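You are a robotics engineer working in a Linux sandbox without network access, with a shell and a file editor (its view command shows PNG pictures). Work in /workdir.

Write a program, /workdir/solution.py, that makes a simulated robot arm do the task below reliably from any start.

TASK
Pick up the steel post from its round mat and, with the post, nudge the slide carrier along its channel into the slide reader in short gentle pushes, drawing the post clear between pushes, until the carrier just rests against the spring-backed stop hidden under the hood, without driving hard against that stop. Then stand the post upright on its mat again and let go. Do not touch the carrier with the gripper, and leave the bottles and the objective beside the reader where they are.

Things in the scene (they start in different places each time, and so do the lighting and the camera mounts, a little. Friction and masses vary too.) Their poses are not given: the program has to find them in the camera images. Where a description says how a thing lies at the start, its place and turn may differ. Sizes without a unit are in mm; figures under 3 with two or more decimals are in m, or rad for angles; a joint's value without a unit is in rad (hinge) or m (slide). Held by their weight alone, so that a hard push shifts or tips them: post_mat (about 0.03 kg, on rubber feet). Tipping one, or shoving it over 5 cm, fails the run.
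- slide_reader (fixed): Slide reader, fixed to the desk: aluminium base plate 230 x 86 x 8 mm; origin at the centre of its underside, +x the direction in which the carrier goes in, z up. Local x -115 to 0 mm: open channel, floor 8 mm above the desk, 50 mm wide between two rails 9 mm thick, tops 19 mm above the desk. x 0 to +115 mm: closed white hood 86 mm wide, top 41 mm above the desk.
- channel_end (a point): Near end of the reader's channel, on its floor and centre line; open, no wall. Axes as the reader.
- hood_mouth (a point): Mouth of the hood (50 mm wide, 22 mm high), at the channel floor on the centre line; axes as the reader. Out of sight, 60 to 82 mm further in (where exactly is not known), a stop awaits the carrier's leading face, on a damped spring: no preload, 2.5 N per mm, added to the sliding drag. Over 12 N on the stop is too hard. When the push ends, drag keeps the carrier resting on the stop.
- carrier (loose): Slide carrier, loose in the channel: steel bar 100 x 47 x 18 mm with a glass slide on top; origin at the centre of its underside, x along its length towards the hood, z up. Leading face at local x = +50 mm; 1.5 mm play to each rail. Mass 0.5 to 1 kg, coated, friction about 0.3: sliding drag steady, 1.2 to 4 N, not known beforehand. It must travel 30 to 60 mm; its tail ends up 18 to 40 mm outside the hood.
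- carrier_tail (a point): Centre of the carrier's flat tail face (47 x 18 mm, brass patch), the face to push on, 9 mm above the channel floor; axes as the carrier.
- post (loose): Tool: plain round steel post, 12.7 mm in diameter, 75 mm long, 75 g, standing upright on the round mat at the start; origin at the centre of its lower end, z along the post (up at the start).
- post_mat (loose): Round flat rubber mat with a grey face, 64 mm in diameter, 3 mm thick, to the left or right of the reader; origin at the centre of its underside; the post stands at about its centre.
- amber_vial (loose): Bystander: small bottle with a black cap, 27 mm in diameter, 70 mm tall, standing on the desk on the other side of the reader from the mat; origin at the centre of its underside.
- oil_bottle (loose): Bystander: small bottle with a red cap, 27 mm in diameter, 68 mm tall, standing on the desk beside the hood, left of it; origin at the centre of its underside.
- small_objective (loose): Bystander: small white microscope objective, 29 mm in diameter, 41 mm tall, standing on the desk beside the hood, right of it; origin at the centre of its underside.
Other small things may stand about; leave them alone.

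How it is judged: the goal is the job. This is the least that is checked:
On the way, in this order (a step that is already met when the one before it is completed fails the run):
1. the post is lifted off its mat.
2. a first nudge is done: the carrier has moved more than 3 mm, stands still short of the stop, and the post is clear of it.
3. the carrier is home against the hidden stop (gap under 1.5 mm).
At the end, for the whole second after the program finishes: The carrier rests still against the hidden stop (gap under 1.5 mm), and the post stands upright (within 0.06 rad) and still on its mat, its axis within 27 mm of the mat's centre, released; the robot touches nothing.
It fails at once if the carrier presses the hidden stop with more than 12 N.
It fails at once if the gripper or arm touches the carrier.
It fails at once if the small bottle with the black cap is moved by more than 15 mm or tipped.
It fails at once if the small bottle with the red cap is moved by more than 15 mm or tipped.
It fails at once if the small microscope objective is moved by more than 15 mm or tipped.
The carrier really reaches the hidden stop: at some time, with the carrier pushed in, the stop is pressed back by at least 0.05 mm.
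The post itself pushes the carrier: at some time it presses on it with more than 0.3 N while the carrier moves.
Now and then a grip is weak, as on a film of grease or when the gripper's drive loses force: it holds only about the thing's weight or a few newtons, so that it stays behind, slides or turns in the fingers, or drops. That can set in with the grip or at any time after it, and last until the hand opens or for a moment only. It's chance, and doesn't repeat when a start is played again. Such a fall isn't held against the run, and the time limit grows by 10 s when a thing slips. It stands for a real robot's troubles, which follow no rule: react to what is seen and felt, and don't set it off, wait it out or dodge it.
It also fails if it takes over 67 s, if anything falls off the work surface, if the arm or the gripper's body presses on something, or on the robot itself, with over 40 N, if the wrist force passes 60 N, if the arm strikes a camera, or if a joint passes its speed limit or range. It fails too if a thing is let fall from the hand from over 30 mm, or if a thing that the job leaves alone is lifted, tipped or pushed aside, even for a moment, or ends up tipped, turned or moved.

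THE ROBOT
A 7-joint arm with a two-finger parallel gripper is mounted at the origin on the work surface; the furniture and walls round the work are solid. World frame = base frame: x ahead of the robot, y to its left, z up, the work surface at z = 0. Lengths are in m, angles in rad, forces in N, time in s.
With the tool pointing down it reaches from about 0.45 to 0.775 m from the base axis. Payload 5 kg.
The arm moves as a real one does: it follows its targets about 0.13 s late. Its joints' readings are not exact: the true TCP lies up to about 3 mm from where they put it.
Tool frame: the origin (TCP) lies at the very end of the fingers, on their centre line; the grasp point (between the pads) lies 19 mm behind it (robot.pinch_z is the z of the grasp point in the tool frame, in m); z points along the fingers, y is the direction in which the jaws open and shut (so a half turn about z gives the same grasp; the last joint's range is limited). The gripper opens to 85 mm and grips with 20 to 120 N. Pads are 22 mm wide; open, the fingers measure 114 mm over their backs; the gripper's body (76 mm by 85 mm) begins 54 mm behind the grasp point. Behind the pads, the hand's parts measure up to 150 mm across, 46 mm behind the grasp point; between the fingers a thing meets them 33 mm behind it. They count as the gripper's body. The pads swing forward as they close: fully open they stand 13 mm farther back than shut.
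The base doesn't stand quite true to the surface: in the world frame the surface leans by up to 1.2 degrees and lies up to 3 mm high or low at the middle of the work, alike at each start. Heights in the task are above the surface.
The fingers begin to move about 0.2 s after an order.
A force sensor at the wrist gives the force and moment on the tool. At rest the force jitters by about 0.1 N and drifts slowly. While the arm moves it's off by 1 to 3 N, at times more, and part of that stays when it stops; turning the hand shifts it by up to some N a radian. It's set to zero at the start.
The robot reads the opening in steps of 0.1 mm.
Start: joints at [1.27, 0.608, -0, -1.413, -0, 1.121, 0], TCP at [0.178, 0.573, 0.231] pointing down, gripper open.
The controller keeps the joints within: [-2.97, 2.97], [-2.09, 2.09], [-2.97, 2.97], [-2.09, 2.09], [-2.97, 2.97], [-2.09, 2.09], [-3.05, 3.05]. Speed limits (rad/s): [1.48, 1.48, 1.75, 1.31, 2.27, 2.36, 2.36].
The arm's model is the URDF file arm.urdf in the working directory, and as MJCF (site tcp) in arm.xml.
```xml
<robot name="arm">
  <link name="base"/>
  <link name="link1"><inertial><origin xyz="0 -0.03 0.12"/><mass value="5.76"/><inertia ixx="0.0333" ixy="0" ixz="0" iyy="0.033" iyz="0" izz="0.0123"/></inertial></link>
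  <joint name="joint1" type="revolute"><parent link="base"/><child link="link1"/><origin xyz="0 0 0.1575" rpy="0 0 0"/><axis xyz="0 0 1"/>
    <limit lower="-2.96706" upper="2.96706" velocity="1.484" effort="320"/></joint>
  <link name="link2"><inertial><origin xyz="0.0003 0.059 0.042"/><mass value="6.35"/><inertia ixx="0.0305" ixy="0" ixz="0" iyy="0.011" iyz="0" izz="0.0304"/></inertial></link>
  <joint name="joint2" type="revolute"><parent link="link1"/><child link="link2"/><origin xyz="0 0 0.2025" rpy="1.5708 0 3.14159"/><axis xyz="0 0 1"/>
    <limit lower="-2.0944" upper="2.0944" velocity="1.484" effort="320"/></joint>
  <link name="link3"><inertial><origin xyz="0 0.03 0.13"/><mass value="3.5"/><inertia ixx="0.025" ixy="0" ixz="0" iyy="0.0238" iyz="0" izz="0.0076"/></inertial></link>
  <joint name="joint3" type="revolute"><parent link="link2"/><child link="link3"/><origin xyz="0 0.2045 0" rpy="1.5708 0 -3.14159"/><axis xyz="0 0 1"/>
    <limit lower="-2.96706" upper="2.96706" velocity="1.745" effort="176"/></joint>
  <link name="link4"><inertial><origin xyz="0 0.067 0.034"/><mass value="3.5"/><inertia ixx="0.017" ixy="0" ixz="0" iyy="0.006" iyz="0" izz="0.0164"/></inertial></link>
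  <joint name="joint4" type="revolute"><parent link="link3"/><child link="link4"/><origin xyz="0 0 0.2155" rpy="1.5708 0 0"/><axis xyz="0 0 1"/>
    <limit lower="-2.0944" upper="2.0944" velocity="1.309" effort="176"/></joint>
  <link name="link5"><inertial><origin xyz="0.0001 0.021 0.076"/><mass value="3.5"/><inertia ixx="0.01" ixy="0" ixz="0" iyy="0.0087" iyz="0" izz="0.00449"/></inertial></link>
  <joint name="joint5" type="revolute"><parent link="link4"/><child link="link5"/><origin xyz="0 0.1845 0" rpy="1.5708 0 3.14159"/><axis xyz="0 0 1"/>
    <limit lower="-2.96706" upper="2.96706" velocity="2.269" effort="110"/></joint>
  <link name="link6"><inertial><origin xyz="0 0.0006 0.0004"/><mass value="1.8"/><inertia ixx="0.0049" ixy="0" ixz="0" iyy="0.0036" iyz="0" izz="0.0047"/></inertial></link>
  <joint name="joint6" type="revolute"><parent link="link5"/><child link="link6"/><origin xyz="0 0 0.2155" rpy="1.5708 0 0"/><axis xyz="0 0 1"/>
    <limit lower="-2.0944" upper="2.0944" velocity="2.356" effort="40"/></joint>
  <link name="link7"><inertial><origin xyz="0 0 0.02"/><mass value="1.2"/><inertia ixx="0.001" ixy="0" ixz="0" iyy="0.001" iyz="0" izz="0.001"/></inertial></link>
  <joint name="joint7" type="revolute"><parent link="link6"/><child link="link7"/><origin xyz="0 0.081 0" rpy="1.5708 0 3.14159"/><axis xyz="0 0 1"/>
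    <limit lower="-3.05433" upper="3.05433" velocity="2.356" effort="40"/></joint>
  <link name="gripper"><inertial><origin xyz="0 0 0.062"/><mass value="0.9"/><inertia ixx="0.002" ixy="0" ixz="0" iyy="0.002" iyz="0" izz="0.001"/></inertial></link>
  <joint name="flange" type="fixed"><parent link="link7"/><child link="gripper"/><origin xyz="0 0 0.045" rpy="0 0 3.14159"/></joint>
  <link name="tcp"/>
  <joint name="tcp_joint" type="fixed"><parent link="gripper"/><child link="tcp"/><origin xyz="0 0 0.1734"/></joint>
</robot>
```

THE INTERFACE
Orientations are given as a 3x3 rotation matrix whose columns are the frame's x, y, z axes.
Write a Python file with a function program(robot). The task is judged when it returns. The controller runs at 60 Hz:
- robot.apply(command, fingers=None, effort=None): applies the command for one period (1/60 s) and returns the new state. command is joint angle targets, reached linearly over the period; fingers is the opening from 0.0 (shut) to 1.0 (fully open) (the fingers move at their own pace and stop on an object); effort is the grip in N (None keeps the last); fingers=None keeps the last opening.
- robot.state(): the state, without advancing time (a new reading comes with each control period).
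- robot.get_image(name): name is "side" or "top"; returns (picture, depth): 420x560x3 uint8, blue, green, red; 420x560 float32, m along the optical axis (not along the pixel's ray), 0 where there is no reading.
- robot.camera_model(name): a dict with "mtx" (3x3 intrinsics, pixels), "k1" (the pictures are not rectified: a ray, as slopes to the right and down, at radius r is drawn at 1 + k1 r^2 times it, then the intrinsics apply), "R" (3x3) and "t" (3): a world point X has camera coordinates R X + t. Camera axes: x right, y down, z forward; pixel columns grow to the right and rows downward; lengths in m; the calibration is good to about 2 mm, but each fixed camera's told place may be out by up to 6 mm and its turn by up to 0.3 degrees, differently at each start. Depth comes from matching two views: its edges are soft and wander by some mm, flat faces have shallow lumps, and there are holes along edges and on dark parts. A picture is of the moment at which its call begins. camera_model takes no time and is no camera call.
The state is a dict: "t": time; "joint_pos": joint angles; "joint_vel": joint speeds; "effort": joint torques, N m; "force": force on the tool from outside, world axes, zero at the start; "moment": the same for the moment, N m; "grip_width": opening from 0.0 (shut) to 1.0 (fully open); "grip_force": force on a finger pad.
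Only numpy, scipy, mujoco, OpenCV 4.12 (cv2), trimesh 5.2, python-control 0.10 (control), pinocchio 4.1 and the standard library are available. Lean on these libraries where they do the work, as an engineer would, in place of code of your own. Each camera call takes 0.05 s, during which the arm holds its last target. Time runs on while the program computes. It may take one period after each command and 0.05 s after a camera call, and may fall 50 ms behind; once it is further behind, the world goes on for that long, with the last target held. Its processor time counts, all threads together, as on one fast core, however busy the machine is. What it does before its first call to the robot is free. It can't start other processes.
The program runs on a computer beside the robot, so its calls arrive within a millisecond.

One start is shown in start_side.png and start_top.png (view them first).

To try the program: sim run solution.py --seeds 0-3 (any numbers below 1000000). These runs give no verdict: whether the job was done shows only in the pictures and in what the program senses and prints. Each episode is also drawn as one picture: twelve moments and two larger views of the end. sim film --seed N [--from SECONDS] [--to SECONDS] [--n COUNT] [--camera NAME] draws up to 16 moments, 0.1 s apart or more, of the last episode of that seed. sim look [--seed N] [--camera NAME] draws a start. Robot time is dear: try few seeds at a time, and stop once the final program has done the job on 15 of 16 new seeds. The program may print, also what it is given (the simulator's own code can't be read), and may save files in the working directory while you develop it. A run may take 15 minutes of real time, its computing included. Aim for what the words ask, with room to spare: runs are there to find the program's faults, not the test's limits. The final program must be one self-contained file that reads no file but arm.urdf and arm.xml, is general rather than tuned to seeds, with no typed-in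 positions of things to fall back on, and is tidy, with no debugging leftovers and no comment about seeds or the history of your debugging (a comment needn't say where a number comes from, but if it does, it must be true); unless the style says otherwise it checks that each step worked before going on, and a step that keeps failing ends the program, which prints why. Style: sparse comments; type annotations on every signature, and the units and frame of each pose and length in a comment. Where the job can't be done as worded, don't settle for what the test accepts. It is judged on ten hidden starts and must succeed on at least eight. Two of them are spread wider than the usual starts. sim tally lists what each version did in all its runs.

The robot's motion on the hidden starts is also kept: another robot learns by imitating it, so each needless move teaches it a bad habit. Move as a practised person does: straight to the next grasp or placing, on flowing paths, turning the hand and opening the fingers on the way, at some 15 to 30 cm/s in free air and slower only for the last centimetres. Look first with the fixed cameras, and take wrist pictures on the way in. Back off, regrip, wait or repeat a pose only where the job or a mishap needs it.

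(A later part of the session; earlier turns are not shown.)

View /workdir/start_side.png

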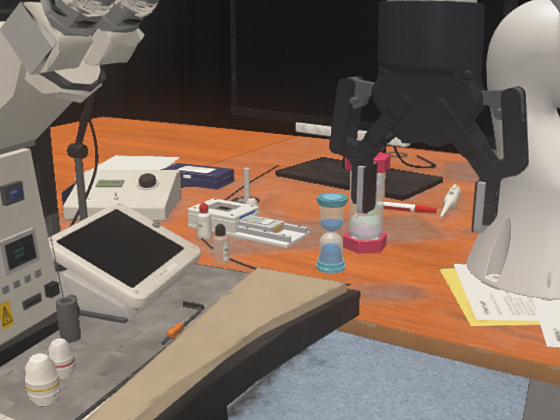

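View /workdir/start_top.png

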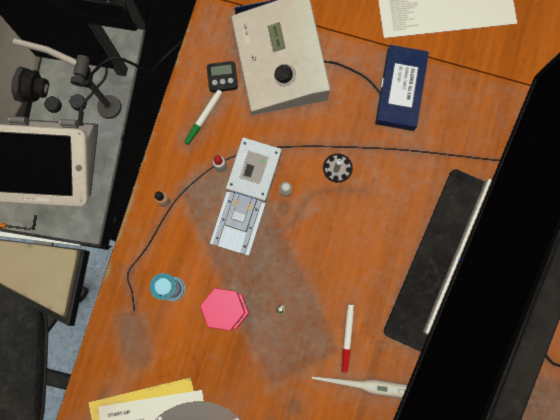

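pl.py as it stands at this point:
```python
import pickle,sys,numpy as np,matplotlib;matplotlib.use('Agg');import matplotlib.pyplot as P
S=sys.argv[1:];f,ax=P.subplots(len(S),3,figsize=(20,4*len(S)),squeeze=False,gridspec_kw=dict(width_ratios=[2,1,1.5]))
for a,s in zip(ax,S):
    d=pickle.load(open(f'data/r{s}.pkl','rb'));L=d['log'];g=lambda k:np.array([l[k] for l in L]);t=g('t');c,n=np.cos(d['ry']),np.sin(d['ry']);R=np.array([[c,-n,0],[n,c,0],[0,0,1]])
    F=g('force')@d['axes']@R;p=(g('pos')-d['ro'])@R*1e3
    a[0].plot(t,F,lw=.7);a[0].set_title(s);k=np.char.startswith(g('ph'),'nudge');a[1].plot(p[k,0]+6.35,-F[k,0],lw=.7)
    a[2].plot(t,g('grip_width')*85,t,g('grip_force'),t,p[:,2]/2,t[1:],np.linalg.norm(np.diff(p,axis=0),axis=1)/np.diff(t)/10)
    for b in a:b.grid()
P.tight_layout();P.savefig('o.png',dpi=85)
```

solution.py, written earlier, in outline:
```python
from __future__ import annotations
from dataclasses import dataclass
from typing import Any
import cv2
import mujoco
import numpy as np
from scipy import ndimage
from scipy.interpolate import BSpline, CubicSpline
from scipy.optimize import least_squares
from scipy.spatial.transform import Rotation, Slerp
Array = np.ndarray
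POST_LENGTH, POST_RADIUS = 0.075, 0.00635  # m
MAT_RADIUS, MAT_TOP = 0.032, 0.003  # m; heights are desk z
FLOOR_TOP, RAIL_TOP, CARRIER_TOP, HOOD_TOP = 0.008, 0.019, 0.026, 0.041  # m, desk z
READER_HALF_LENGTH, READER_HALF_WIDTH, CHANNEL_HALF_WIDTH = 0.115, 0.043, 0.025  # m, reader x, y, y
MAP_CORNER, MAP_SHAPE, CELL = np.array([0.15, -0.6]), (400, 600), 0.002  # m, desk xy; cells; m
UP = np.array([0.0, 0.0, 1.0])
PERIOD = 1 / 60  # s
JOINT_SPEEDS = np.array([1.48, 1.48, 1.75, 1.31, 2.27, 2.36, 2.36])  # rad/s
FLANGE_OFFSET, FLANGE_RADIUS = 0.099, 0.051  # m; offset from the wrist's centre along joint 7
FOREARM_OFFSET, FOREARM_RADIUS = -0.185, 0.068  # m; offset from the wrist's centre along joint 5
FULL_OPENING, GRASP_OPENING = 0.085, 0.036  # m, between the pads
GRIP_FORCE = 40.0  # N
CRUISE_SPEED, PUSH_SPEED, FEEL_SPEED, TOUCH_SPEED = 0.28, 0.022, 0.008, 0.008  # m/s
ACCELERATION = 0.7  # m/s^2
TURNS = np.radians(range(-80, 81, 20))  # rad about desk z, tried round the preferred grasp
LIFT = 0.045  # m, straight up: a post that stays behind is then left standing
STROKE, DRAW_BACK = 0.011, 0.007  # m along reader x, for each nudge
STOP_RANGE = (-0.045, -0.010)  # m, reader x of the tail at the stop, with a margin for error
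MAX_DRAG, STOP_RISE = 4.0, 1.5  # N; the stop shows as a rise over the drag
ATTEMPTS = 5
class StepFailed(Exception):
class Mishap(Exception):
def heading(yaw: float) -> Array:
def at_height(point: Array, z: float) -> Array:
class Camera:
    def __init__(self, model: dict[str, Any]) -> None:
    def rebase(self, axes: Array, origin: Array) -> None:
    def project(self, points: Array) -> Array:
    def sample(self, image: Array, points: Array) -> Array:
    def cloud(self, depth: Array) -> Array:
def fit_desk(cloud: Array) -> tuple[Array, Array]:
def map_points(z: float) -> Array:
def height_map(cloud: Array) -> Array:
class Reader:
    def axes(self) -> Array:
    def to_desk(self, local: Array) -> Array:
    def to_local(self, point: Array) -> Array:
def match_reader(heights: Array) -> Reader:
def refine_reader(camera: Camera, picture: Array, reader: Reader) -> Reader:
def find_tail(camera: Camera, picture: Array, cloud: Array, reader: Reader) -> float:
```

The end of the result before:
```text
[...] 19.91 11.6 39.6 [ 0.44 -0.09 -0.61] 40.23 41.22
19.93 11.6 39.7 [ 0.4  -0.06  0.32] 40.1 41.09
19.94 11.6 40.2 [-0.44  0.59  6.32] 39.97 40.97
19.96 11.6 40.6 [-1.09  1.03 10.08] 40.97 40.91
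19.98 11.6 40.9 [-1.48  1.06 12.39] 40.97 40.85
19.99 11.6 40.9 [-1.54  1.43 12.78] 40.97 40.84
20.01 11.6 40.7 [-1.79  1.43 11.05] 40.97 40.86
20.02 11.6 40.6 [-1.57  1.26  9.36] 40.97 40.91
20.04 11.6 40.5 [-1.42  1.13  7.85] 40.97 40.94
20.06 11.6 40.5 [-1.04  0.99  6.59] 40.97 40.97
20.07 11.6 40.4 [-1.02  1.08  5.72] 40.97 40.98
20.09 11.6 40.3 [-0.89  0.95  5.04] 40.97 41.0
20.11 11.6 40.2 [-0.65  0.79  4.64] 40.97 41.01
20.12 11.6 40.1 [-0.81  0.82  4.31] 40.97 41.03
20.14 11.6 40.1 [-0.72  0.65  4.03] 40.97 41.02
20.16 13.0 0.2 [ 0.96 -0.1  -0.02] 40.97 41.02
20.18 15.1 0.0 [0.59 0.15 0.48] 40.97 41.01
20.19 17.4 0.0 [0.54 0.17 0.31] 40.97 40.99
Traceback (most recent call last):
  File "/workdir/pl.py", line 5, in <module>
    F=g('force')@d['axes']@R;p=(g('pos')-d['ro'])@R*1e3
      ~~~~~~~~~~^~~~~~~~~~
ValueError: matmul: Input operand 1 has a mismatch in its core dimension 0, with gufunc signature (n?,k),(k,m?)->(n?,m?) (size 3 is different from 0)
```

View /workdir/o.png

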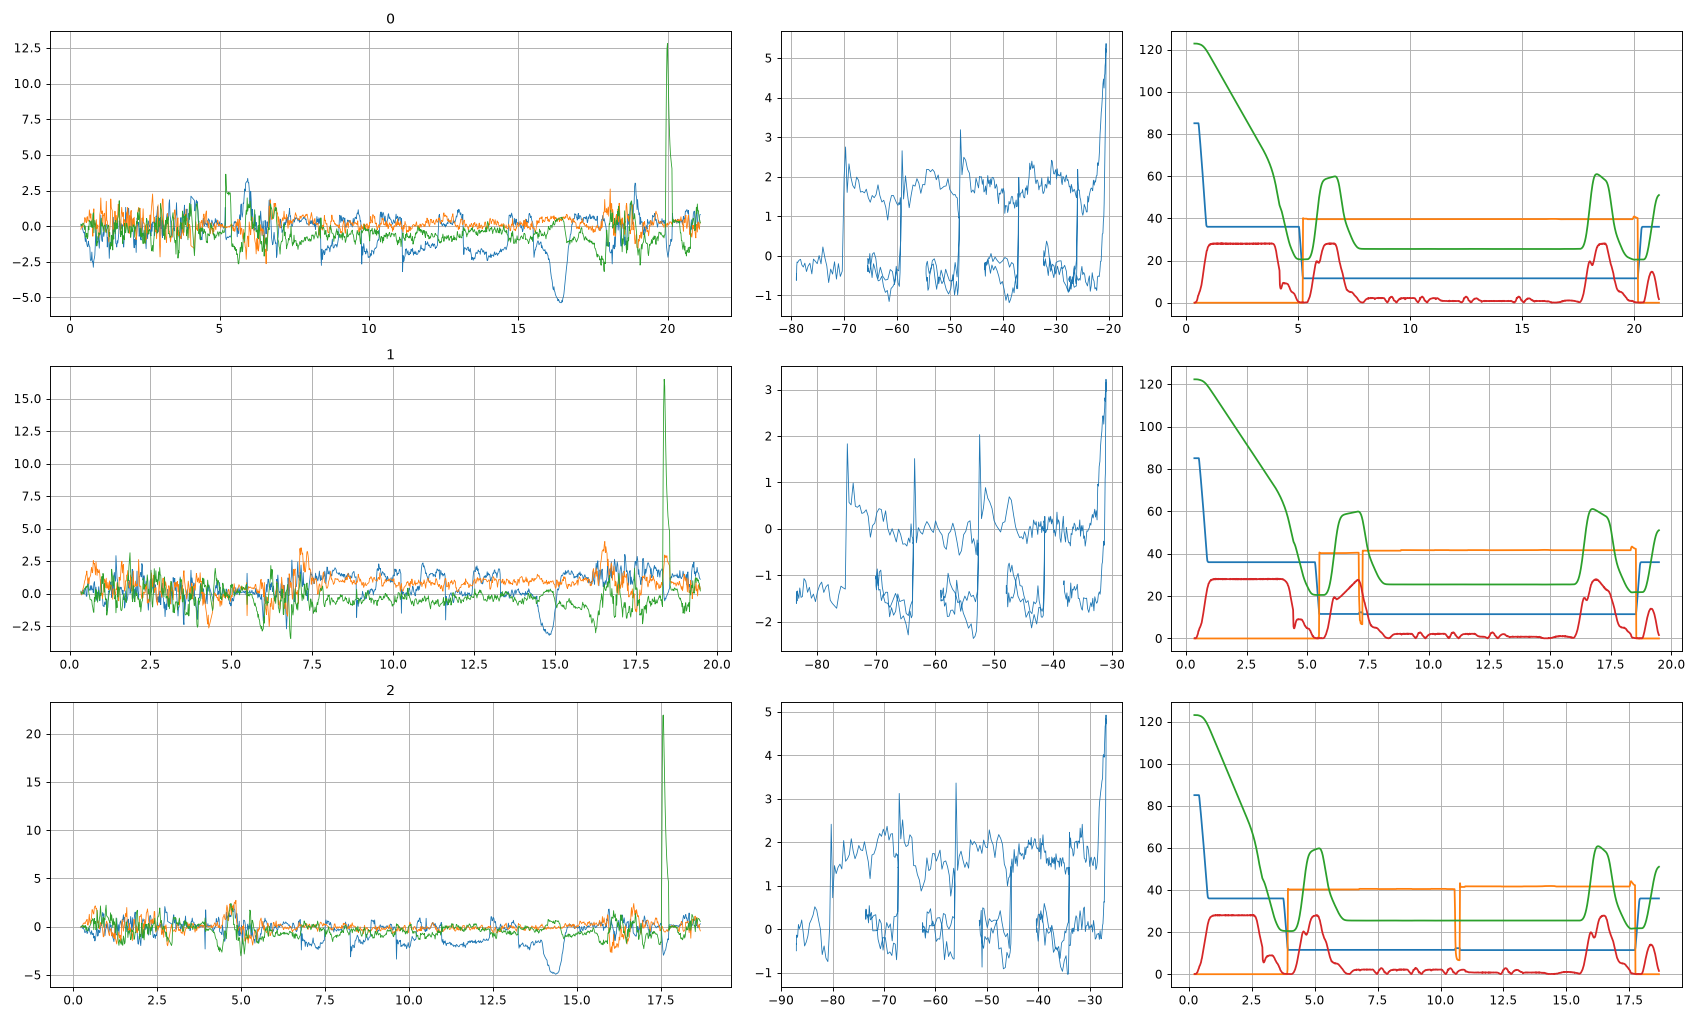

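```bash
cd /workdir; python3 pl.py 3 4 5; cp o.png o2.png; cat > fake.py <<'E'
import pickle,numpy as np
class Fake:
    def __init__(s,i): s.d=pickle.load(open(f'data/s{i}.pkl','rb'));s.st=dict(s.d['state']);s.Q=[]
    def state(s): return s.st
    def camera_model(s,n): return s.d[n+'_m']
    def get_image(s,n): return s.d[n][0]
    def apply(s,q,f=None,e=None): s.Q.append(q);s.st=dict(s.st,joint_pos=q,t=s.st['t']+1/60,grip_width=max(f,.14),grip_force=e*(f==0));return s.st
E
cat > t5.py <<'E'
from solution import *
from fake import Fake
M=mujoco.MjModel.from_xml_path('arm.xml');T=[]
for i in(4,5,6,8):
    j=Job(Fake(i),M);T.append(cv2.applyColorMap(np.clip(j.clutter.layers[2][::-1,::-1]*500,0,255).astype('u1'),cv2.COLORMAP_TURBO))
cv2.imwrite('o.png',np.vstack([np.hstack(T[:2]),np.hstack(T[2:])]))
E
python3 t5.py
```

View /workdir/o.png

View /workdir/o2.png

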